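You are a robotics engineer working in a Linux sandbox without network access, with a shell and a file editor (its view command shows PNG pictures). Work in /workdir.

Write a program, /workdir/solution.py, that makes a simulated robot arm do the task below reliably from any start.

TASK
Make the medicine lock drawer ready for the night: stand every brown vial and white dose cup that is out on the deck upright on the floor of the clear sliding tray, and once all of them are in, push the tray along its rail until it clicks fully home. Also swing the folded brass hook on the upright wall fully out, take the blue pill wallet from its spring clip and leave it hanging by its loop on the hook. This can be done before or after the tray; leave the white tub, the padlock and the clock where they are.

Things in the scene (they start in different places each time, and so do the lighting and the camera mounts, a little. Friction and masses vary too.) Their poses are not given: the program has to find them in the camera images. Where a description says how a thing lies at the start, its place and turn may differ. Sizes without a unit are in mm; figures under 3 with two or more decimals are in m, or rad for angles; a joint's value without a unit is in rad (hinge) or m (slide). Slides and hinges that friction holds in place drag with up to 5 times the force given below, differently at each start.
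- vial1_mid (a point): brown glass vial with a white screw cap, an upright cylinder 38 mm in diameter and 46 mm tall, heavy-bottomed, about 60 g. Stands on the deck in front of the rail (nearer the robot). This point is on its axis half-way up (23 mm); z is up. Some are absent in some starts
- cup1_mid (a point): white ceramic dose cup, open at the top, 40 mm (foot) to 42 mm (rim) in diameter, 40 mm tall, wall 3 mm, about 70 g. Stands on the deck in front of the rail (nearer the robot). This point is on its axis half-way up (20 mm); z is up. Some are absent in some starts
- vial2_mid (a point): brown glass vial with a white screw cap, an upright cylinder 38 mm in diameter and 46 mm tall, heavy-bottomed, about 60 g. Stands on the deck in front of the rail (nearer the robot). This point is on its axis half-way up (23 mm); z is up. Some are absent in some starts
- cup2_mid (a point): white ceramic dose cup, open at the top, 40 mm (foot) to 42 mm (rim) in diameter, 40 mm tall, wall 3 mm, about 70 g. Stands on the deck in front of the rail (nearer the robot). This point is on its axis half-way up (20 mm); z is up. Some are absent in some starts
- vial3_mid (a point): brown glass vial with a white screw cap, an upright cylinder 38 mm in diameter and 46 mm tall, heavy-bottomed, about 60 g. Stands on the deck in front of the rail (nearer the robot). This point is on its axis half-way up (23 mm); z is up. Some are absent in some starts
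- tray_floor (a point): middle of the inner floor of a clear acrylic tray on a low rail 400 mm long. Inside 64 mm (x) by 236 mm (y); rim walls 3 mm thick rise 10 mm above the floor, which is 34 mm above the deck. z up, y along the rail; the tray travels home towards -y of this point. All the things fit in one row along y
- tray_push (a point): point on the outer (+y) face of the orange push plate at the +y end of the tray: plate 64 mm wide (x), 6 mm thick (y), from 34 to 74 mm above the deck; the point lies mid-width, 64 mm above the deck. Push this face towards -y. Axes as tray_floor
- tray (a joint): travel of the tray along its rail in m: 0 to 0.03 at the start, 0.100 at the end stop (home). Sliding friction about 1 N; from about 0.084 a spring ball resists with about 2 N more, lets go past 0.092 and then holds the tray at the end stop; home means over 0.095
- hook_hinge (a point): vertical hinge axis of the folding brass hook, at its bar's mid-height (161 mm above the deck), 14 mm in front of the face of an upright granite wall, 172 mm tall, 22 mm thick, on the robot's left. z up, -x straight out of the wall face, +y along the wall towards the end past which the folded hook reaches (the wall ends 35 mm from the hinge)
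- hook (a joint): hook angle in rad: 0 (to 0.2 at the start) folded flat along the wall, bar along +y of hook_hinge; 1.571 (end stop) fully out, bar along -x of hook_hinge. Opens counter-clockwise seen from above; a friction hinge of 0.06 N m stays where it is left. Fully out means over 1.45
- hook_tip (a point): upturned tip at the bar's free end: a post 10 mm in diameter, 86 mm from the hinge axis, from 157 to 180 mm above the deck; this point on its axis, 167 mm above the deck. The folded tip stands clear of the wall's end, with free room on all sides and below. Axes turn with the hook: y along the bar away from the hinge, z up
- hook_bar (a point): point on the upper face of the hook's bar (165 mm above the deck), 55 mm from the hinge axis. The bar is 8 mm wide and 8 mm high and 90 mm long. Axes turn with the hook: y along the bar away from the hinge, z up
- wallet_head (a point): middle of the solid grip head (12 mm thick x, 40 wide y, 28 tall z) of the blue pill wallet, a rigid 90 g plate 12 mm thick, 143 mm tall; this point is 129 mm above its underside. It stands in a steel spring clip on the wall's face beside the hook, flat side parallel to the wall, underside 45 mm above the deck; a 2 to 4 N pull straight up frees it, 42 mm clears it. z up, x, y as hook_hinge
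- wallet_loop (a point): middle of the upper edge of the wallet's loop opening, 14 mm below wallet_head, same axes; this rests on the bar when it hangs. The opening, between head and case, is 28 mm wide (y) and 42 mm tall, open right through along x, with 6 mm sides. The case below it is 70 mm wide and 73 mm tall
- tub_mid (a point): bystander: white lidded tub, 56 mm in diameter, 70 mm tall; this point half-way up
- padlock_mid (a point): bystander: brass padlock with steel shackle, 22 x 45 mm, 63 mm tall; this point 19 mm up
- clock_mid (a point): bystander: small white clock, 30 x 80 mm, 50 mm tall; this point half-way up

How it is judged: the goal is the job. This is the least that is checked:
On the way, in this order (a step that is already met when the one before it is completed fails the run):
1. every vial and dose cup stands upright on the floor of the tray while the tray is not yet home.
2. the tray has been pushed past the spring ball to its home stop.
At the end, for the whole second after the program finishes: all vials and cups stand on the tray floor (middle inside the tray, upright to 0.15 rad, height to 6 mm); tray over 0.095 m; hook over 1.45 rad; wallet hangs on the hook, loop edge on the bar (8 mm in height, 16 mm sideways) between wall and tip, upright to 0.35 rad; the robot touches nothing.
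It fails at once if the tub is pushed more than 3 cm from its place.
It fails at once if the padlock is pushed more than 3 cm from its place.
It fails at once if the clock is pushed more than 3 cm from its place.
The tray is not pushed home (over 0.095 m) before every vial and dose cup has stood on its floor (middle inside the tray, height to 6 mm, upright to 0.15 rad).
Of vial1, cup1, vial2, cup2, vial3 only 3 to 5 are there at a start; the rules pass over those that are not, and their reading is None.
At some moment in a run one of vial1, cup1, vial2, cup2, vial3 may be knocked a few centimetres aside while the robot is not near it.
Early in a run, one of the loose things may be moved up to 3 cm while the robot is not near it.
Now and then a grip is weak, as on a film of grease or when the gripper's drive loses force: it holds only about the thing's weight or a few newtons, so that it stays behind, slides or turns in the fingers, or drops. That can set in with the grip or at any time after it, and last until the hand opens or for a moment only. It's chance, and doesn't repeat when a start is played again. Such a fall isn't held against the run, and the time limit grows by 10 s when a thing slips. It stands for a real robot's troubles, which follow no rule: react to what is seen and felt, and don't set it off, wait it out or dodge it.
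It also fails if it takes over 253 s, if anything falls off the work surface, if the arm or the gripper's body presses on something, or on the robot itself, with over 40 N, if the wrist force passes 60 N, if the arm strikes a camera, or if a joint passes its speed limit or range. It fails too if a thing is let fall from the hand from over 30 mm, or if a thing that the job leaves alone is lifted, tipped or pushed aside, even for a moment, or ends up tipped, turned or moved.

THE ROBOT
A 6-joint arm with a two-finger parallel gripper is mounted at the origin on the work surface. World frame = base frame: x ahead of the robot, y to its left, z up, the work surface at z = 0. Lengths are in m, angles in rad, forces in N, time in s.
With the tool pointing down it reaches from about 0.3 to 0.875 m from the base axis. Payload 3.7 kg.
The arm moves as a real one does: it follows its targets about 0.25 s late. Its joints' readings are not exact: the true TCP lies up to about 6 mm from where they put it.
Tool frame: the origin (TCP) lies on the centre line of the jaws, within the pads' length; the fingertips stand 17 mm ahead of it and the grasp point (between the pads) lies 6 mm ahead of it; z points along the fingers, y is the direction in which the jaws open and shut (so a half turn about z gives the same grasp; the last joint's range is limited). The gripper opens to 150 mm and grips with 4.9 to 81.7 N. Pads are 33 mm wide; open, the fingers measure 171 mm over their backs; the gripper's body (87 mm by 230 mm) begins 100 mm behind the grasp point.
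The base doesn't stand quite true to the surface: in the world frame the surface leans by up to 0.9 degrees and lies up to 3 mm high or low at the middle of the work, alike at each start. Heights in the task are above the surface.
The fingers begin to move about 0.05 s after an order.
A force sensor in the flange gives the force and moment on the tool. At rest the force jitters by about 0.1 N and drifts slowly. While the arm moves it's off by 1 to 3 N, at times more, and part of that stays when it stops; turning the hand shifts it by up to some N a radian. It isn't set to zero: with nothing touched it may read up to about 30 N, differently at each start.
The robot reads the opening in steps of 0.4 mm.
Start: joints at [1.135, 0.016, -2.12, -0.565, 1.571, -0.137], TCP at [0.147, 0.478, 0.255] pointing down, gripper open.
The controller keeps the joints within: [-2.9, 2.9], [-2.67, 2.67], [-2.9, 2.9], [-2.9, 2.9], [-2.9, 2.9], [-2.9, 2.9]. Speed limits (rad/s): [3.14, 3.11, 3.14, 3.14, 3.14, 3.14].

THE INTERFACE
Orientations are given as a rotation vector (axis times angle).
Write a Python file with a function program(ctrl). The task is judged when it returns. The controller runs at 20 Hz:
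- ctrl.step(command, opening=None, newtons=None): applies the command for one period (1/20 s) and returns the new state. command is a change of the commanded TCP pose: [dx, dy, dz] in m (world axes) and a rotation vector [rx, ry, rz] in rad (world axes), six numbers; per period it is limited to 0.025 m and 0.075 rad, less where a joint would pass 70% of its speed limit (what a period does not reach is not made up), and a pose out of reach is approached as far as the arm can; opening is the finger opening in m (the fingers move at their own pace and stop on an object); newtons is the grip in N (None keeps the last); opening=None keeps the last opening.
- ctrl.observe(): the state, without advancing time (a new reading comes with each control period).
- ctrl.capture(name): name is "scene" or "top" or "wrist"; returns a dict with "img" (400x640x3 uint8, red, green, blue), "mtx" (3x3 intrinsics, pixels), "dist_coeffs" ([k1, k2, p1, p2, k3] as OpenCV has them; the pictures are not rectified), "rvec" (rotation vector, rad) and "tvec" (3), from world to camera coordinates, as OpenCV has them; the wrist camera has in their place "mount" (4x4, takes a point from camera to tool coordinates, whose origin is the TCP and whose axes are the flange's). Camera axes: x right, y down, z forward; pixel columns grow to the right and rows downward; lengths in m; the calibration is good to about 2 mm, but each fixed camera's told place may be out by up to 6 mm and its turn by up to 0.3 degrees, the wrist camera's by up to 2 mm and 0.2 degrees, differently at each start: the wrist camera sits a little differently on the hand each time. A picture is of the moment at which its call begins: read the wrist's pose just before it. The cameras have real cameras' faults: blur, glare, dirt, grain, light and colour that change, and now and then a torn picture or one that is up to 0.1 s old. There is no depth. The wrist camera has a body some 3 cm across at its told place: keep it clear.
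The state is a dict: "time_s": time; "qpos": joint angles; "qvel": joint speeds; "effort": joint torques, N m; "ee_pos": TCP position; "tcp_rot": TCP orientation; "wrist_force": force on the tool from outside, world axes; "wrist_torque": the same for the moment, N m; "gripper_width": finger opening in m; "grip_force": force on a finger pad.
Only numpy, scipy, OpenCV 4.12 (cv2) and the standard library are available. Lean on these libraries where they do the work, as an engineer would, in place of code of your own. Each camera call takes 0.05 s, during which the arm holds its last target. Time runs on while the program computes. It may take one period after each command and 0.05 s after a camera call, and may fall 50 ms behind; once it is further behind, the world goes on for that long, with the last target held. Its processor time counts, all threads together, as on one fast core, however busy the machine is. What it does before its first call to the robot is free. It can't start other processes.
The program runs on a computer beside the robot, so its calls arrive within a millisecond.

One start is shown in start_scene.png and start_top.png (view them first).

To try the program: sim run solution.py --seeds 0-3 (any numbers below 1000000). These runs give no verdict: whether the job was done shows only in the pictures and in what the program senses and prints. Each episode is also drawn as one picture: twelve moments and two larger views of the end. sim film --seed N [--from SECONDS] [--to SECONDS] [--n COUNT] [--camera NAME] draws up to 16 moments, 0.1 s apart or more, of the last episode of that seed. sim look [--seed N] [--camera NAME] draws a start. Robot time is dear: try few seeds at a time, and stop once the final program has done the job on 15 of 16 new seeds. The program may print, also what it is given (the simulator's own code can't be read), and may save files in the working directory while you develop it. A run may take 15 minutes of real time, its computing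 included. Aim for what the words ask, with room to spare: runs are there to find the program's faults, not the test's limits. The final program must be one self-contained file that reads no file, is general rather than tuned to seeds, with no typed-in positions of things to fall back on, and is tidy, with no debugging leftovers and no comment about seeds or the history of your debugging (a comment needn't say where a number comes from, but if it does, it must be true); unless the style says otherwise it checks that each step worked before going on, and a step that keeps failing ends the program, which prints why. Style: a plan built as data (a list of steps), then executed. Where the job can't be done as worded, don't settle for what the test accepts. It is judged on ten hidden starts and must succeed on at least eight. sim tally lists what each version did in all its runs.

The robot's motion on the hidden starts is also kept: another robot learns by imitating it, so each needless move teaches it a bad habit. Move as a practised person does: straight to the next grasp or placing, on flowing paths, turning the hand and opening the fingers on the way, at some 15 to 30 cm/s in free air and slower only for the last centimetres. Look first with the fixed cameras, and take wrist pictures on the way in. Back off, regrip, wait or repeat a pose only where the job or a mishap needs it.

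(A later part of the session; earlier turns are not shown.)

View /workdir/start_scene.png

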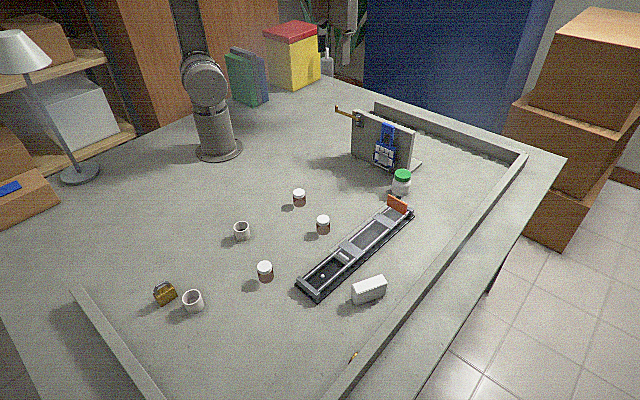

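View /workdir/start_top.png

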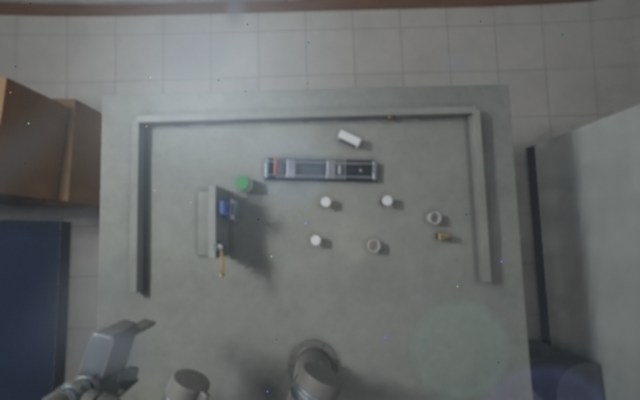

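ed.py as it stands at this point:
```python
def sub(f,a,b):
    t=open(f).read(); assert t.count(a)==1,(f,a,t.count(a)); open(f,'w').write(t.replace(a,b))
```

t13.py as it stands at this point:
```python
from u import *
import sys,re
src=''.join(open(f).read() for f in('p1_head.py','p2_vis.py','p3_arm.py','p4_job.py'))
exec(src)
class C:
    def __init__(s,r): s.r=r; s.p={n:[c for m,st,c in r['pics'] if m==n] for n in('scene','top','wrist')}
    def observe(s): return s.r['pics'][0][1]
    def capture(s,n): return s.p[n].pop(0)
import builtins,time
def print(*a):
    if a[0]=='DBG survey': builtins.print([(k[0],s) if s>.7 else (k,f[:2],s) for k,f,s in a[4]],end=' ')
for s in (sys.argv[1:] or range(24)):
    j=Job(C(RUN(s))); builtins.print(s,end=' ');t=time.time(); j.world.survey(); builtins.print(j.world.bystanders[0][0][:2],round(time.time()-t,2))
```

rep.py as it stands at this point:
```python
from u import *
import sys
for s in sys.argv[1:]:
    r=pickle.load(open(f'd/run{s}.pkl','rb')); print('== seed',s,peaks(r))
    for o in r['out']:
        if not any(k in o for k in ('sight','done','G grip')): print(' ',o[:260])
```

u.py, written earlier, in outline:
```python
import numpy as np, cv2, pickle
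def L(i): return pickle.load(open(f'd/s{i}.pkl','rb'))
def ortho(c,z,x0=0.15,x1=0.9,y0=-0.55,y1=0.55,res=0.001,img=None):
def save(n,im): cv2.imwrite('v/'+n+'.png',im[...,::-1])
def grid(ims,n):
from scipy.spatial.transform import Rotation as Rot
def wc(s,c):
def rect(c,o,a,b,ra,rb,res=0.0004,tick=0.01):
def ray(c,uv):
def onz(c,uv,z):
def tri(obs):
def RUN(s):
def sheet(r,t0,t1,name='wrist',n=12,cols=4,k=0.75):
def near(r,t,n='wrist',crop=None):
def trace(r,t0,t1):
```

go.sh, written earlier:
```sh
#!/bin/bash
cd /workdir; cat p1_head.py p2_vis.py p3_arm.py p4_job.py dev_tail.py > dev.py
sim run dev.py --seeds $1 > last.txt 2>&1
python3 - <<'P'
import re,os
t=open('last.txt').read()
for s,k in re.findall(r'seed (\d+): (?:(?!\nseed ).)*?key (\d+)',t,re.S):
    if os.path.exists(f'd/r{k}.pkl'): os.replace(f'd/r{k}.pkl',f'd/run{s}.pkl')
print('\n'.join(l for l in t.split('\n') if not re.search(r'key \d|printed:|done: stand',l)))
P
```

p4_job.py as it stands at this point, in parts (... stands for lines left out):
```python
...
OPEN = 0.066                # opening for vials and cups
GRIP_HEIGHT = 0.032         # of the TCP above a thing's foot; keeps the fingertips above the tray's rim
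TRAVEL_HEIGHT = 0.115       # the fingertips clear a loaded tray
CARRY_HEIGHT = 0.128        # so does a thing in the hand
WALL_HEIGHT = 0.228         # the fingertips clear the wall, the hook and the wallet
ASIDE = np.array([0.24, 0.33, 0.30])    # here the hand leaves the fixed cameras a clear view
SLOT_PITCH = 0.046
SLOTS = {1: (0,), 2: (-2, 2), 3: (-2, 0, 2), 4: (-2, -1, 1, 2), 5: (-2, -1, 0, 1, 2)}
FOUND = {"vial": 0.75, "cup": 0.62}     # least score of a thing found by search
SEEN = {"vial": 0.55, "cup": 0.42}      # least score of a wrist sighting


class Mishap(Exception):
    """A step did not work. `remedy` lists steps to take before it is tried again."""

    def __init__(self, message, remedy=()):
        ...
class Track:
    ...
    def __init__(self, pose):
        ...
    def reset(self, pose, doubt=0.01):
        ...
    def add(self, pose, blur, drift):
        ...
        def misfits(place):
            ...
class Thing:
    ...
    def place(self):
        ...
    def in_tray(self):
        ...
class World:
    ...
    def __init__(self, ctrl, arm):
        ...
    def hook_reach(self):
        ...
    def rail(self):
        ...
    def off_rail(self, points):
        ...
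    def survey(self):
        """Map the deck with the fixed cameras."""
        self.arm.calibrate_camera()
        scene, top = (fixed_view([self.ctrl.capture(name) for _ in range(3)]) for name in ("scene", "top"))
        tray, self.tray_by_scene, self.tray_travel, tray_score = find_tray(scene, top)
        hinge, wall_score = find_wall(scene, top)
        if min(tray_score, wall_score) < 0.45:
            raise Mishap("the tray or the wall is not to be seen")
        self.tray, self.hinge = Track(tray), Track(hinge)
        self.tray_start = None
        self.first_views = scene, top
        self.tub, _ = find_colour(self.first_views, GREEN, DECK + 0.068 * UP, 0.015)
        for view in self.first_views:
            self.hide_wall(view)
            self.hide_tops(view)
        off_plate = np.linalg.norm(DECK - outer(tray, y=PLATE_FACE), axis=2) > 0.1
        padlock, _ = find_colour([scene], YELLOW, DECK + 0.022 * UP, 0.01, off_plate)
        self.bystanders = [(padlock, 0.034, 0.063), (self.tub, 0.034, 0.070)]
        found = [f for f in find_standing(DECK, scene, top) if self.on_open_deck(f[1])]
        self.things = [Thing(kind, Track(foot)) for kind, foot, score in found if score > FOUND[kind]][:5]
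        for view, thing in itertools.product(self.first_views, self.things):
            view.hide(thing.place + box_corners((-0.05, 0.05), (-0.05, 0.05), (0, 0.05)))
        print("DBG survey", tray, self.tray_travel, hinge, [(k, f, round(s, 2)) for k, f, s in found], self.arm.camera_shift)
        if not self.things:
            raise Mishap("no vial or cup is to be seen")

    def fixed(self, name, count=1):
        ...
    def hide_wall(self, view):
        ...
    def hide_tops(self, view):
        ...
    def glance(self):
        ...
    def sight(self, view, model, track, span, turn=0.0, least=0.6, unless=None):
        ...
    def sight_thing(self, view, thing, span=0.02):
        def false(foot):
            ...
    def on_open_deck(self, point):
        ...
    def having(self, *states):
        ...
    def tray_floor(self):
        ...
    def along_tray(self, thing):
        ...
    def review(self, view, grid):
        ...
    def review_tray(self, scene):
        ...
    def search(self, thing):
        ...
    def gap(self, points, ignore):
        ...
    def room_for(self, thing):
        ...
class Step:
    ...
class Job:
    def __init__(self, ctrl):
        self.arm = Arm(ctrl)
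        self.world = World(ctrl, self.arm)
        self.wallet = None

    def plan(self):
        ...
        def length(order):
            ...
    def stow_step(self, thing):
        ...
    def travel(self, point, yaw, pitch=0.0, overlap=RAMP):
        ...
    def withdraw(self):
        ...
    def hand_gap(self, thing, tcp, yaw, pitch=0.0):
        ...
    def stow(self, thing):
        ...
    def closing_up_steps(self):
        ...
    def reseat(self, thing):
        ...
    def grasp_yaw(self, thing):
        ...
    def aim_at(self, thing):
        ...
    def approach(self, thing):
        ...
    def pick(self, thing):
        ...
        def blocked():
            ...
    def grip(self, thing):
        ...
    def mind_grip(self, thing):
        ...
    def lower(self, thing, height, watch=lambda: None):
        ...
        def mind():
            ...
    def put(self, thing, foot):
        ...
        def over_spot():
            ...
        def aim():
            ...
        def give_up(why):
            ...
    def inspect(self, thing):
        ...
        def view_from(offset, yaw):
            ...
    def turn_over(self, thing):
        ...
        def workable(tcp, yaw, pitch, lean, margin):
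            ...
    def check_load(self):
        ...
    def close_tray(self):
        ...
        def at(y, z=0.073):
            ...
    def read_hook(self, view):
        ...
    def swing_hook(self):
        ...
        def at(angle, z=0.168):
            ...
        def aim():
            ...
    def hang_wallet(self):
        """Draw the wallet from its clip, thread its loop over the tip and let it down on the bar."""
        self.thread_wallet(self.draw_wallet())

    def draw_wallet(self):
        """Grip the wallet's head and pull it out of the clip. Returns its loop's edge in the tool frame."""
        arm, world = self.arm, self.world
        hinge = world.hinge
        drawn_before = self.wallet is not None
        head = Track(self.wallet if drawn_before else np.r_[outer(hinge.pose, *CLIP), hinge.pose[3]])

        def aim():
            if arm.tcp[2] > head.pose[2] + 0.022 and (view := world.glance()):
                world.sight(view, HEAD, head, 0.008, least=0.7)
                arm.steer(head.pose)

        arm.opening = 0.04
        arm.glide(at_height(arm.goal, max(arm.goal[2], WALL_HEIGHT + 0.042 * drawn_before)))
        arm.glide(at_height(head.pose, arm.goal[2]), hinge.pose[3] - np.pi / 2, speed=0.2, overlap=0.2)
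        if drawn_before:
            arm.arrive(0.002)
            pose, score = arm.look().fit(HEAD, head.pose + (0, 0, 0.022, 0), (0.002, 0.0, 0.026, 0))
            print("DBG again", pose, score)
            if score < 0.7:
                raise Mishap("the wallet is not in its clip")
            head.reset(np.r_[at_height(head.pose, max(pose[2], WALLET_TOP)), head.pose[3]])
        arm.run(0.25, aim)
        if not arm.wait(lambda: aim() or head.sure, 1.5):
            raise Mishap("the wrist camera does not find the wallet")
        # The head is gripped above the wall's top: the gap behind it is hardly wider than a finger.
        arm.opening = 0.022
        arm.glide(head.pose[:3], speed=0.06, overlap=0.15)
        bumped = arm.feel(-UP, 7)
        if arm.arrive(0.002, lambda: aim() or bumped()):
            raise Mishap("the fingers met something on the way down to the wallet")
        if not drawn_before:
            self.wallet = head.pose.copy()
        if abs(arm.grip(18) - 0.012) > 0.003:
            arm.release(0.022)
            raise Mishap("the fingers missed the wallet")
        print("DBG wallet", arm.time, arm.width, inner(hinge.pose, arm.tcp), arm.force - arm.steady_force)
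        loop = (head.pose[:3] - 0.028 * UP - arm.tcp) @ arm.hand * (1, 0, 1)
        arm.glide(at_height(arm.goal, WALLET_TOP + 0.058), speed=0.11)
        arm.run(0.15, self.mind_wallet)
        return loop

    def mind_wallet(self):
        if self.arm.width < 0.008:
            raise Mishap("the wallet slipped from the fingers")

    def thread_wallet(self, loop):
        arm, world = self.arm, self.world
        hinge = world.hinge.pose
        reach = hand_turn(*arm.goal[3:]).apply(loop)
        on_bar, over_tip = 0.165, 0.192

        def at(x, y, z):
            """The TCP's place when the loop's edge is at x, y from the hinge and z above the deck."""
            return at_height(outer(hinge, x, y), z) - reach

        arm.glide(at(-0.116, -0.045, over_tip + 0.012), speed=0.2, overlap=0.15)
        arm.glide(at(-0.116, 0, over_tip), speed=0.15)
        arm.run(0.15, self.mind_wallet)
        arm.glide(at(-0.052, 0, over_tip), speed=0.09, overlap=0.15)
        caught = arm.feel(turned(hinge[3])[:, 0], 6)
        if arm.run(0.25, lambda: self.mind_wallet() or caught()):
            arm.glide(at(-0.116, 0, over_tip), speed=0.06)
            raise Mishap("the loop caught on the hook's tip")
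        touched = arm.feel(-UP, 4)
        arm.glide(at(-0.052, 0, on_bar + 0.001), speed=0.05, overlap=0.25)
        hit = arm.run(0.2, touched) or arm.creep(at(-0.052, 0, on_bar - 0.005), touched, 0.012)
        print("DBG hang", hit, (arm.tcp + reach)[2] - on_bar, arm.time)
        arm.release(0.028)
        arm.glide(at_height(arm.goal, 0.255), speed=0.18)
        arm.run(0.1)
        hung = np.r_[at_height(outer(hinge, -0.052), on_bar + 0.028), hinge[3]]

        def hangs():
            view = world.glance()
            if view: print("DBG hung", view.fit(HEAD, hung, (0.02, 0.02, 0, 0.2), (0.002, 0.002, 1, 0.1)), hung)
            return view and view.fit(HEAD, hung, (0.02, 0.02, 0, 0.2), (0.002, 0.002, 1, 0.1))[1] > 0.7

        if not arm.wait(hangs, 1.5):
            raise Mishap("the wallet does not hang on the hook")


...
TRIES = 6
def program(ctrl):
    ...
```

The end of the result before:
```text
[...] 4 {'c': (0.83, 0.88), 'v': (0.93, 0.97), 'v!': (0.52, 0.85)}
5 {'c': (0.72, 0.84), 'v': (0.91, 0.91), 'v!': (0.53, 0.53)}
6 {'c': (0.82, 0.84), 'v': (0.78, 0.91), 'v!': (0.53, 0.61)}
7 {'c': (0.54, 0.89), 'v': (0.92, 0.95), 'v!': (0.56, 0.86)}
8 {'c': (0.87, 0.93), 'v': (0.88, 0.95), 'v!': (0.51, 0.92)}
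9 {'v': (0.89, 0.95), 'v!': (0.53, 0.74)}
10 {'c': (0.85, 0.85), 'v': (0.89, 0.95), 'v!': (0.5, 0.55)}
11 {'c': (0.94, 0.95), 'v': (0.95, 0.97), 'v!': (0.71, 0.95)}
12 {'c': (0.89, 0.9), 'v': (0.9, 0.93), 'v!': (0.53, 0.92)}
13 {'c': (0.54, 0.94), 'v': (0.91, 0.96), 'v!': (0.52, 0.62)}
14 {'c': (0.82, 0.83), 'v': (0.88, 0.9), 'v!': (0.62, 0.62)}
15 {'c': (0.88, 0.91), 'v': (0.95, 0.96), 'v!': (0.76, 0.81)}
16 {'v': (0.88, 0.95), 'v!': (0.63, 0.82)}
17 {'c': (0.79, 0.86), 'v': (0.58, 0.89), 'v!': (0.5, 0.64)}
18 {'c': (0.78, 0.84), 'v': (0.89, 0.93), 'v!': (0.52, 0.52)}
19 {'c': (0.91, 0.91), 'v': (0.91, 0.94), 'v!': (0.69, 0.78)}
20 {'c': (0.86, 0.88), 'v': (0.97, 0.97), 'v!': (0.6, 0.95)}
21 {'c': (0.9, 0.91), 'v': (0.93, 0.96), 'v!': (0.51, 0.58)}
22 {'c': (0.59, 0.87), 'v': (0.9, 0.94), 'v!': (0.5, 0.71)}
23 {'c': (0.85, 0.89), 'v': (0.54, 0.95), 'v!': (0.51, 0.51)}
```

```bash
cd /workdir; python3 - <<'E'
from ed import sub
sub('p4_job.py','find_colour([scene], YELLOW','find_colour(self.first_views, YELLOW')
sub('p4_job.py','FOUND = {"vial": 0.75, "cup": 0.62}','FOUND = {"vial": 0.73, "cup": 0.56}')
sub('p4_job.py','''        self.wallet = None
''','''        self.wallet = None      # the pose of its top in the clip, once the fingers have been there
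        self.loop = None        # its loop's edge in the tool frame, while it is held
''')
sub('p4_job.py','''        self.thread_wallet(self.draw_wallet())
''','''        if self.loop is None:
            self.draw_wallet()
        self.thread_wallet()
''')
sub('p4_job.py','''pull it out of the clip. Returns its loop's edge in the tool frame."""''','''pull it out of the clip."""''')
sub('p4_job.py','''        loop = (head.pose[:3] - 0.028 * UP - arm.tcp) @ arm.hand * (1, 0, 1)
        arm.glide(at_height(arm.goal, WALLET_TOP + 0.058), speed=0.11)
        arm.run(0.15, self.mind_wallet)
        return loop
''','''        self.loop = (head.pose[:3] - 0.028 * UP - arm.tcp) @ arm.hand * (1, 0, 1)
        arm.glide(at_height(arm.goal, WALLET_TOP + 0.062), speed=0.11)
        arm.run(0.15, self.mind_wallet)
''')
sub('p4_job.py','''        if self.arm.width < 0.008:
''','''        if self.arm.width < 0.008:
            self.loop = None
''')
sub('p4_job.py','def thread_wallet(self, loop):','def thread_wallet(self):')
sub('p4_job.py','''        reach = hand_turn(*arm.goal[3:]).apply(loop)
        on_bar, over_tip = 0.165, 0.192
''','''        reach = hand_turn(*arm.goal[3:]).apply(self.loop)
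        on_bar, over_tip = 0.165, 0.194
''')
sub('p4_job.py','''            arm.glide(at(-0.116, 0, over_tip), speed=0.06)
            raise''','''            # The wallet can only have slid down in the fingers.
            self.loop[2] += 0.006
            arm.glide(at(-0.116, 0, over_tip), speed=0.06)
            arm.run(0.1)
            raise''')
sub('p4_job.py','''        arm.release(0.028)
''','''        arm.release(0.028)
        self.loop = None
''')
E
cat > inject_wal.py <<'E'

_tick=Arm.tick
_state={'n':0}
_dw=Job.draw_wallet
def _draw(self):
    _state['n']+=1; _state['on']=_state['n']==1; _state['t']=None
    _dw(self)
Job.draw_wallet=_draw
def _t(self):
    if _state.get('on') and self.newtons==18 and self.tcp[2]>WALLET_TOP+LIFT and self.width<0.016 and _state['t'] is None: _state['t']=self.time
    if _state.get('on') and _state['t'] is not None:
        self.opening=0.0135 if self.time-_state['t']<0.6 else 0.0
        if self.time-_state['t']>0.6: _state['on']=False
    _tick(self)
Arm.tick=_t
E
python3 t13.py 6 11; sed 's/LIFT/0.002/' inject_wal.py > inj.py; ./go.sh 21 inj.py;  sed 's/LIFT/0.018/' inject_wal.py > inj.py; ./go.sh 22 inj.py; ./go.sh 15,23; python3 rep.py 21 22 15 23 | cut -c1-200
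```

```text
6 [('v', 0.94), ('v', 0.93), ('v', 0.93), ('c', 0.81), ('c', 0.79)] [ 0.48  -0.424] 1.21
11 [('v', 0.95), ('v', 0.94), ('c', 0.8)] [ 0.452 -0.438] 1.83
seed 21: ran (48.44 s, 0.59 s of it while the program computed)
  peaks (forces smoothed over 0.04 s; joint_speed as a share of its limit): {'wrist_N': 18.6, 'joint_speed': 0.44}
     39.0 s  failed to hang the wallet on the hook: the wallet slipped from the fingers
    a cup in the tray has moved by 13 mm
    The tray is loaded and home, and the wallet hangs on the hook.
seed 21 drawn, picture: /workdir/pics/film_66_21.png
1 run

seed 22: ran (60.39 s, 0.54 s of it while the program computed)
  peaks (forces smoothed over 0.04 s; joint_speed as a share of its limit): {'wrist_N': 14.7, 'joint_speed': 0.41}
     42.4 s  failed to hang the wallet on the hook: the wallet slipped from the fingers
     49.0 s  failed to hang the wallet on the hook: the loop caught on the hook's tip
     51.4 s  failed to hang the wallet on the hook: the loop caught on the hook's tip
     53.8 s  failed to hang the wallet on the hook: the loop caught on the hook's tip
     56.2 s  failed to hang the wallet on the hook: the loop caught on the hook's tip
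     58.6 s  failed to hang the wallet on the hook: the loop caught on the hook's tip
    Giving up: could not hang the wallet on the hook in 6 tries; the loop caught on the hook's tip.
seed 22 drawn, picture: /workdir/pics/film_67_22.png
1 run

seed 15: ran (37.98 s, 0.33 s of it while the program computed)
  peaks (forces smoothed over 0.04 s; joint_speed as a share of its limit): {'wrist_N': 19.75, 'joint_speed': 0.49}
    a cup in the tray has moved by 19 mm
    The tray is loaded and home, and the wallet hangs on the hook.
seed 23: ran (52.6 s, 1.0 s of it while the program computed)
  peaks (forces smoothed over 0.04 s; joint_speed as a share of its limit): {'wrist_N': 18.84, 'joint_speed': 0.38}
    a cup in the tray has moved by 14 mm
    The tray is loaded and home, and the wallet hangs on the hook.
seed 15 drawn, picture: /workdir/pics/film_69_15.png
seed 23 drawn, picture: /workdir/pics/film_69_23.png
2 run

== seed 21 [(29.63, 19), (34.63, 14), (46.13, 15)]
  DBG survey [ 0.5787 -0.0498  0.034   0.0952] 0.09553129397632733 [0.4997 0.2815 0.161  1.5603] [('vial', array([0.534, 0.17 , 0.   ]), 0.96), ('vial', array([ 0.426, -0.196,  0.   ]), 0.94), ('cup',
  DBG put 8.2333 [ 0.0008 -0.0912  0.0336] -0.0001993714452353107
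  DBG row 12.8833 vial -0 -1 0.35
  DBG put 14.5833 [ 0.0005 -0.0454  0.0338] -0.00012811826444830698
  DBG row 17.9833 vial 0 -3 0.79 cup 2 -1 0.75
  DBG put 19.7333 [0.0007 0.0468 0.0339] -6.85086796660822e-05
  DBG row 23.7333 vial 0 -3 0.74 cup 2 -1 0.76 cup -2 1 0.77
  DBG put 25.5333 [0.0006 0.093  0.0337] -0.00011223792737244387
  DBG row 26.4833 vial 0 -3 0.73 cup 2 -1 0.75 cup -2 -1 0.55 vial 6 -1 0.13
  DBG push True -3.803889871335786e-05 29.5333
  DBG swing True [0.001  0.0001 0.0007] 34.5333
  DBG hook 35.0333 1.5343999999999998 0.7453726291656494
  DBG wallet 37.7833 0.012059 [-0.0092 -0.1202  0.0283] [-0.995  -0.9651  1.6385]
   39.0 s  failed to hang the wallet on the hook: the wallet slipped from the fingers
  DBG again [0.6263 0.2642 0.1938 1.5291] 0.8750030199686686
  DBG wallet 42.4833 0.012059 [-0.0092 -0.1204  0.0341] [-0.8262 -0.492   1.3912]
  DBG hang True 0.005754388350550865 46.1333
  DBG hung (array([0.5061, 0.2276, 0.193 , 1.5291]), 0.9048709869384766) [0.5049 0.2267 0.193  1.5291]
  DBG row 46.8333 vial 0 -3 0.74 cup 11 -8 0.67 cup -2 1 0.75 vial -0 -1 0.77
  a cup in the tray has moved by 13 mm
  The tray is loaded and home, and the wallet hangs on the hook.
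== seed 22 [(32.38, 12), (37.83, 14)]
  DBG survey [ 0.6851  0.0427  0.034  -0.0048] 0.09261845167181126 [0.3863 0.3713 0.161  1.7343] [('vial', array([ 0.512, -0.14 ,  0.   ]), 0.95), ('vial', array([ 0.458, -0.254,  0.   ]), 0.94), ('vi
  DBG put 8.05 [ 0.0005 -0.0909  0.0336] -0.00027679686558071404
  DBG row 13.4 vial -1 0 0.82
  DBG put 15.3 [ 0.0011 -0.0453  0.0336] -0.0002922035455375088
  DBG row 20.15 vial -1 0 0.84 vial -0 0 0.84
  DBG put 22.05 [0.0005 0.0475 0.0337] -0.00017053424316854082
  DBG row 26.45 vial -1 1 0.79 vial 0 -1 0.85 vial -2 -2 0.82
  DBG put 28.15 [0.0005 0.0932 0.0337] -0.00020063800432335022
  DBG row 29.1 vial -1 -1 0.77 vial -2 -1 0.82 vial 0 -6 0.22 cup -1 -2 0.27
  DBG outline 0.7792552947998047
  DBG push True 0.00042853040586599 32.225
  DBG swing True [ 0.0007 -0.0004  0.0007] 37.725
  DBG hook 38.225 1.5599999999999996 0.9174334526062011
  DBG wallet 40.975 0.012059 [-0.0072 -0.1192  0.0283] [-1.3095 -1.1276  1.7391]
   42.4 s  failed to hang the wallet on the hook: the wallet slipped from the fingers
  DBG again [0.5074 0.3834 0.2084 1.7359] 0.8218286832173666
  DBG wallet 45.975 0.012059 [-0.0073 -0.1169  0.0486] [ 0.4562 -0.5224  0.3462]
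   49.0 s  failed to hang the wallet on the hook: the loop caught on the hook's tip
   51.4 s  failed to hang the wallet on the hook: the loop caught on the hook's tip
   53.8 s  failed to hang the wallet on the hook: the loop caught on the hook's tip
   56.2 s  failed to hang the wallet on the hook: the loop caught on the hook's tip
   58.6 s  failed to hang the wallet on the hook: the loop caught on the hook's tip
  Giving up: could not hang the wallet on the hook in 6 tries; the loop caught on the hook's tip.
== seed 15 [(23.22, 19), (28.57, 14)]
  DBG survey [ 0.5484 -0.1269  0.034   0.0094] 0.07550000000000001 [0.4143 0.2757 0.161  1.5109] [('vial', array([ 0.382, -0.26 ,  0.   ]), 0.97), ('cup', array([ 0.44 , -0.164,  0.   ]), 0.85), ('cup
  DBG put 8.1667 [ 0.0005 -0.0906  0.0319] -0.0020402295522411046
  DBG row 12.3667 cup -0 -2 0.80
  DBG put 14.2667 [0.0005 0.0006 0.0337] -0.0001750046354581647
  DBG row 17.8167 cup -0 -2 0.81 vial -0 1 0.90
  DBG put 19.6667 [0.0006 0.0925 0.0338] -0.00010109803607101508
  DBG row 20.6167 cup -1 -1 0.78 vial 1 -1 0.86 cup -1 -4 0.45
  DBG push True 0.002961410395391384 23.0667
  DBG swing True [ 0.0006 -0.0009  0.0005] 28.4667
  DBG hook 28.9667 1.5904000000000005 0.932210636138916
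  DBG wallet 31.7167 0.012059 [-0.0076 -0.1218  0.0283] [-1.3775 -0.8592  1.776 ]
  DBG hang True 0.0001472587010913351 35.6667
  DBG hung (array([0.4133, 0.2245, 0.193 , 1.4965]), 0.9309834374321831) [0.4117 0.2237 0.193  1.4965]
  DBG row 36.4167 cup -1 1 0.79 vial 1 1 0.92 cup 7 -18 0.78
  a cup in the tray has moved by 19 mm
  The tray is loaded and home, and the wallet hangs on the hook.
== seed 23 [(37.01, 18)]
  DBG survey [ 0.6663 -0.1762  0.034  -0.1034] 0.08847609618650548 [0.5011 0.3643 0.161  1.5059] [('vial', array([ 0.522, -0.25 ,  0.   ]), 0.96), ('vial', array([0.582, 0.056, 0.   ]), 0.96), ('vial'
  DBG put 8.75 [ 0.0008 -0.091   0.0337] -0.00022274021778649622
  DBG row 13.7 cup 2 -0 0.83
  DBG put 15.7 [ 0.0009 -0.0448  0.0336] -0.0003769789640875876
  DBG row 19.4 cup 1 -1 0.76 cup 1 -1 0.75
  DBG put 21.15 [0.0006 0.0013 0.0336] -0.0001881173397522834
  DBG row 25.25 cup 0 -0 0.68 cup 1 -1 0.73 vial 3 -3 0.89
  DBG put 27.0 [0.0007 0.047  0.0337] -0.0001704839466357133
  DBG row 31.2 cup -12 -6 0.71 cup 1 -2 0.65 vial 3 -4 0.89 vial 3 -4 0.84
  a cup in the tray has moved by 14 mm
  DBG put 32.95 [0.0004 0.0927 0.0337] -0.00017369886087977016
  DBG row 33.9 cup 0 0 0.64 cup 1 -2 0.57 vial 3 -4 0.83 vial 3 -4 0.82 vial 4 -4 0.42
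  DBG push True 0.0007497858489567133 36.8583
  DBG swing True [ 0.0007 -0.0008  0.0005] 42.9083
  DBG hook 43.4083 1.5439999999999998 0.8229387283325196
  DBG wallet 46.1583 0.012059 [-0.0067 -0.1209  0.0283] [-1.3525 -1.1661  1.6528]
  DBG hang True 0.00015357799098256186 50.1583
  DBG hung (array([0.504 , 0.3144, 0.193 , 1.5043]), 0.9120908313327365) [0.502  0.3136 0.193  1.5203]
  DBG row 50.9083 cup 0 4 0.68 cup 2 2 0.65 vial 3 -0 0.89 vial 3 -2 0.83 vial 2 -2 0.86
  The tray is loaded and home, and the wallet hangs on the hook.
```

```bash
cd /workdir; sim film --seed 22 --from 41 --to 52 --n 12 | tail -1; python3 - <<'E'
from u import *
r=RUN(22); trace(r,41,42.8); trace(r,45.5,49.2)
save('a',grid([near(r,t,crop=(160,100,2)) for t in (39.5,40,44,44.5,45,45.5)],3))
E
```

View /workdir/v/a.png

```text
picture: /workdir/pics/part_1_22.png
41.02 [510.6 386.2 182.3] [0.  0.  0.1] [0. 0. 0.] 12.1 17.9
41.08 [510.6 386.2 182.3] [0.  0.  0.7] [-0.4 -0.4  0.5] 12.1 17.9
41.12 [510.6 386.3 182.3] [0.  0.  1.6] [-0.1 -0.4  0.6] 12.1 17.9
41.17 [510.6 386.3 182.3] [0.  0.  2.7] [ 0.2 -0.7  0.5] 12.1 17.9
41.23 [510.6 386.3 182.3] [0.  0.1 3.9] [ 0.3 -0.6  1. ] 12.1 17.9
41.27 [510.3 386.2 182.3] [0.  0.1 4.8] [ 2.8  0.7 -2.7] 12.1 17.9
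41.33 [509.7 386.  182.7] [0.  0.1 5.4] [ 2.9  1.3 -6.2] 12.1 17.9
41.38 [509.2 385.9 184.3] [0.  0.1 5.5] [ 1.8  1.9 -7.3] 12.1 17.9
41.42 [509.1 385.9 187.3] [0.  0.1 5.5] [ 2.2  2.2 -7.3] 12.1 17.9
41.48 [509.4 386.  191.7] [0.  0.1 5.5] [ 1.7  2.2 -7.5] 12.1 17.9
41.52 [509.8 386.2 196.9] [0.  0.1 5.5] [ 1.5  1.6 -6.6] 12.1 17.9
41.58 [510.2 386.5 202.5] [0.  0.1 5.5] [ 1.8  1.6 -6.6] 12.1 17.9
41.62 [510.4 386.6 208.1] [0.  0.1 5. ] [ 2.1  2.  -6.7] 12.1 17.9
41.67 [510.7 386.9 213.9] [0.  0.1 4.2] [ 1.9  2.7 -4.5] 12.8 0.2
41.73 [511.1 387.1 219.7] [0.  0.  3.1] [ 2.1  1.5 -4.6] 13.2 0.2
41.77 [511.2 387.3 225.1] [-0.  -0.   1.9] [ 2.1  1.6 -4.4] 13.6 0.2
41.83 [511.2 387.5 229.9] [-0.3 -0.8  0.8] [ 2.1  2.5 -3.8] 13.6 0.0
41.88 [511.2 387.6 234.1] [-1.  -2.2 -0. ] [ 1.6  2.7 -3.5] 13.6 0.0
41.92 [511.  387.6 237.3] [-1.8 -4.  -0.4] [ 2.   2.6 -3.7] 13.6 0.0
41.98 [510.5 387.2 239.5] [-2.7 -5.9 -0.6] [ 2.2  3.  -4. ] 13.6 0.0
42.02 [509.7 386.5 241. ] [-3.4 -7.6 -0.8] [ 1.6  3.5 -3.9] 13.6 0.0
42.08 [508.6 384.5 241.8] [-3.9 -8.7 -0.9] [ 2.2  3.9 -3.4] 13.6 0.0
42.12 [506.5 380.7 241.6] [-4.1 -9.1 -1. ] [ 1.5  3.8 -3.3] 13.6 0.0
42.17 [504.  375.4 241. ] [-4.1 -9.1 -1. ] [ 1.4  4.3 -4. ] 13.6 0.0
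42.23 [501.1 369.  240.4] [-4.1 -9.1 -1. ] [ 2.1  3.1 -4.4] 13.6 0.0
42.27 [497.9 361.7 239.7] [-4.1 -9.1 -1. ] [ 2.2  3.1 -4.1] 13.6 0.0
42.33 [494.4 353.8 239.1] [-4.1 -9.1 -1. ] [ 2.2  2.9 -3.3] 9.7 0.0
42.38 [490.7 345.5 238.4] [-4.1 -9.1 -1. ] [ 2.   3.1 -3.4] 3.9 0.0
42.42 [487.  337.  237.6] [4.  9.1 1. ] [ 1.9  3.2 -4. ] 1.2 0.0
42.48 [483.1 328.4 236.8] [ 8.  18.2  1.9] [ 1.1  2.2 -3.1] 0.4 0.0
42.52 [479.9 321.9 236. ] [ 6.3 14.4  1.5] [ 0.5  1.  -4.2] 0.4 0.0
42.58 [479.  320.3 236.1] [0.2 0.5 0.1] [ 0.2  1.2 -5. ] 0.4 0.0
42.62 [481.4 323.8 237.6] [0. 0. 0.] [ 0.8  0.8 -4.5] 0.4 0.0
42.67 [485.  329.8 239.2] [0. 0. 0.] [ 1.3  2.2 -3.6] 0.4 0.0
42.73 [488.  335.5 240. ] [0. 0. 0.] [ 1.7  3.5 -3.4] 0.4 0.0
42.77 [489.6 339.6 239.8] [0. 0. 0.] [ 1.6  2.9 -3.6] 0.4 0.0
45.52 [508.  386.8 211.6] [-0.  -0.  -0.6] [0. 0. 0.] 22.2 0.0
45.58 [508.  386.7 208.9] [-0.  -0.  -0.2] [ 0.  -0.2  0.3] 22.2 0.0
45.62 [507.9 386.5 206.6] [-0. -0. -0.] [-0.1 -0.2 -0. ] 22.2 0.0
45.67 [507.9 386.4 205. ] [0. 0. 0.] [ 0.2 -0.4  0.3] 22.2 0.0
45.73 [507.9 386.4 203.9] [0. 0. 0.] [-0.4 -0.4  0.5] 22.2 0.0
45.77 [508.  386.4 203.3] [0. 0. 0.] [-0.2  0.2  0.7] 22.2 0.0
45.83 [508.1 386.4 203. ] [0. 0. 0.] [0.2 0.  0.4] 22.2 0.0
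45.88 [508.2 386.4 202.8] [0. 0. 0.] [ 0.1 -0.1  0.4] 18.3 0.0
45.92 [508.2 386.3 202.7] [0. 0. 0.] [-0.1 -2.8  0.1] 12.1 18.9
45.98 [508.3 386.1 202.5] [0. 0. 0.] [ 0.6 -1.1  0.8] 12.1 18.0
46.02 [508.4 386.1 202.5] [0.  0.  0.1] [ 0.1 -1.1  0.8] 12.1 18.0
46.08 [508.4 386.1 202.4] [0.  0.  0.7] [ 0.1 -1.   0.8] 12.1 18.0
46.12 [508.4 386.1 202.4] [0.  0.  1.6] [ 0.5 -1.1  1. ] 12.1 18.0
46.17 [508.3 386.1 202.4] [0.  0.  2.7] [ 0.4 -1.5  0.9] 12.1 18.0
46.23 [508.3 386.1 202.4] [0.  0.1 3.9] [ 0.5 -1.4  0.9] 12.1 18.0
46.27 [508.  386.  202.3] [0.  0.1 4.8] [ 1.9 -0.4 -1.3] 12.1 18.0
46.33 [507.6 385.9 203. ] [0.  0.1 5.4] [ 1.  -0.3 -3. ] 12.1 18.0
46.38 [507.2 385.8 204.9] [0.  0.1 5.5] [ 0.7 -0.  -3.1] 12.1 18.0
46.42 [507.2 385.8 208.1] [0.  0.1 5.2] [ 0.1 -0.9 -2.6] 12.1 18.0
46.48 [507.5 386.  212.6] [0.  0.1 4.5] [-0.9 -0.6 -2.9] 12.1 18.0
46.52 [507.9 386.2 217.7] [0.  0.  3.4] [ 0.3 -1.6 -1.6] 12.1 18.0
46.58 [508.4 386.4 223.2] [0.  0.  2.2] [ 0.3 -0.9 -1.6] 12.1 18.0
46.62 [508.8 386.6 228.4] [-0.1 -0.2  1.1] [ 0.6 -1.2 -1. ] 12.1 18.0
46.67 [508.9 386.9 233. ] [-0.5 -1.1  0.2] [ 0.9 -0.7 -1. ] 12.1 18.0
46.73 [509.1 387.  236.7] [-1.2 -2.7 -0.3] [ 0.3 -0.4 -0.9] 12.1 18.0
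46.77 [508.9 386.9 239.3] [-2.  -4.6 -0.5] [ 0.6  0.3 -0.4] 12.1 18.0
46.83 [508.3 386.5 240.8] [-2.8 -6.4 -0.7] [ 0.   0.1 -1.4] 12.1 18.0
46.88 [507.5 385.5 241.9] [-3.5 -8.  -0.9] [ 0.7  0.2 -1. ] 12.1 18.0
46.92 [506.1 383.  242.2] [-3.9 -8.9 -1. ] [ 0.8  0.8 -0.5] 12.1 18.0
46.98 [503.9 378.7 241.6] [-4.  -9.1 -1. ] [ 0.9  1.4 -1.5] 12.1 18.0
47.02 [501.3 373.1 241. ] [-4.  -9.1 -1. ] [ 1.   2.  -0.5] 12.1 18.0
47.08 [498.4 366.4 240.3] [-4.  -9.1 -1. ] [ 0.4  0.7 -0.1] 12.1 18.0
47.12 [495.2 358.9 239.6] [-4.  -9.1 -1. ] [-0.   0.4 -0.7] 12.1 18.0
47.17 [491.8 350.9 238.9] [-4.  -9.1 -1. ] [ 0.9  0.1 -1.5] 12.1 18.0
47.23 [488.1 342.4 238.2] [-4.  -9.1 -1. ] [ 0.3 -0.2 -0.4] 12.1 18.0
47.27 [484.4 333.8 237.4] [-4.1 -9.  -1. ] [ 0.5  0.2 -1. ] 12.1 18.0
47.33 [480.6 324.9 236.5] [-4.4 -8.2 -1.1] [ 1.1  0.9 -1. ] 12.1 18.0
47.38 [476.7 316.  235.5] [-4.9 -6.9 -1.3] [ 0.6  0.8 -0.4] 12.1 18.0
47.42 [472.7 307.2 234.6] [-5.5 -5.3 -1.4] [-0.1  1.1 -0.6] 12.1 18.0
47.48 [468.5 298.7 233.6] [-6.2 -3.6 -1.6] [ 0.7  0.3 -1.4] 12.1 18.0
47.52 [464.1 290.8 232.5] [-6.7 -2.3 -1.8] [ 0.8 -0.4 -0.7] 12.1 18.0
47.58 [459.2 283.9 231.3] [-7.  -1.4 -1.9] [ 1.  -0.7 -0.6] 12.1 18.0
47.62 [453.9 278.1 230. ] [-6.5 -1.1 -1.7] [ 1.  -0.8 -0.8] 12.1 18.0
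47.67 [448.1 273.5 228.5] [-5.4 -0.9 -1.4] [ 1.1 -0.8 -0.7] 12.1 18.0
47.73 [441.9 270.  226.8] [-4.  -0.7 -1.1] [ 0.8 -0.4  0. ] 12.1 18.0
47.77 [435.7 267.2 225.1] [-2.5 -0.4 -0.7] [ 0.8 -0.2 -1.2] 12.1 18.0
47.83 [430.  264.8 223.5] [-1.2  0.2 -0.3] [-0.5 -0.9 -0.9] 12.1 18.0
47.88 [424.8 263.1 222.1] [-0.5  1.  -0.1] [-0.1  0.2 -1.3] 12.1 18.0
47.92 [420.7 262.  221. ] [-0.3  2.  -0. ] [-0.  -0.2 -0.5] 12.1 18.0
47.98 [417.6 261.6 220.3] [-0.5  2.9 -0. ] [ 0.1 -0.3 -1.3] 12.1 18.0
48.02 [415.5 261.8 219.9] [-0.6  3.7 -0. ] [ 0.7 -0.3 -0.9] 12.1 18.0
48.08 [414.  262.8 219.6] [-0.7  4.3 -0.1] [ 0.4 -0.7 -0.9] 12.1 18.0
48.12 [412.9 264.4 219.4] [-0.7  4.4 -0.1] [ 0.1 -1.1 -1.4] 12.1 18.0
48.17 [411.7 266.7 219.5] [-0.7  4.4 -0.1] [ 0.8 -0.9 -1. ] 12.1 18.0
48.23 [410.6 269.6 219.2] [-0.7  4.4 -0.1] [ 0.3 -1.  -1.3] 12.1 18.0
48.27 [409.6 273.  218.9] [-0.7  4.4 -0.1] [ 0.1 -0.6 -1.1] 12.1 18.0
48.33 [408.9 276.9 218.8] [-0.7  4.4 -0.1] [ 0.4 -0.7 -1.3] 12.1 18.0
48.38 [408.6 279.9 218.6] [-0.7  4.4 -0.1] [ 0.2 -8.7  0.7] 12.1 18.3
48.42 [408.5 283.1 218.4] [ 2.  -9.8  0.5] [ 1.4 -9.8  1. ] 12.8 19.0
48.48 [408.  287.  218.4] [  2.3 -11.4   0.6] [ 1.2 -9.9  1. ] 14.0 20.2
48.52 [407.8 289.2 218.3] [ 0.1 -0.9 -0. ] [  1.4 -10.1   0.9] 14.8 20.8
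48.58 [407.9 288.9 218.3] [ 0.2 -1.5 -0. ] [ 0.1 -8.3  1.1] 14.8 19.7
48.62 [408.3 287.3 218.3] [ 0.3 -2.1 -0.1] [ 0.4 -5.7 -0.6] 14.4 17.5
48.67 [408.5 285.5 218.4] [ 0.3 -2.6 -0.1] [ 0.4 -1.5 -1.4] 14.0 16.1
48.73 [408.8 283.3 218.6] [ 0.4 -2.9 -0.1] [ 0.8 -1.5 -1.2] 13.2 16.6
48.77 [409.1 280.8 218.8] [ 0.4 -2.9 -0.1] [ 0.8 -1.  -0.7] 12.4 17.2
48.83 [409.3 278.2 218.9] [ 0.3 -2.5 -0.1] [-0.1  0.9 -0.7] 12.1 18.0
48.88 [409.5 275.6 218.9] [ 0.2 -2.  -0.1] [ 0.7  0.2 -0.5] 12.1 18.0
48.92 [409.7 272.8 218.8] [ 0.2 -1.3 -0. ] [-0.2  0.4 -0.8] 12.1 17.9
48.98 [409.9 270.  218.7] [ 0.1 -0.7 -0. ] [ 0.1  0.3 -0.5] 12.1 17.9
49.02 [410.2 267.5 218.7] [-0.6  4.9  0.4] [ 0.1  0.4 -1. ] 12.1 17.9
49.08 [410.5 265.5 218.7] [-0.6  4.9  0.8] [ 0.7 -0.3 -1.1] 12.1 17.9
49.12 [410.7 264.5 218.7] [0.  0.  0.7] [ 0.5 -0.6 -1.5] 12.1 17.9
49.17 [410.7 264.8 218.9] [0.  0.  0.8] [ 0.1 -0.1 -2. ] 12.1 17.9
```

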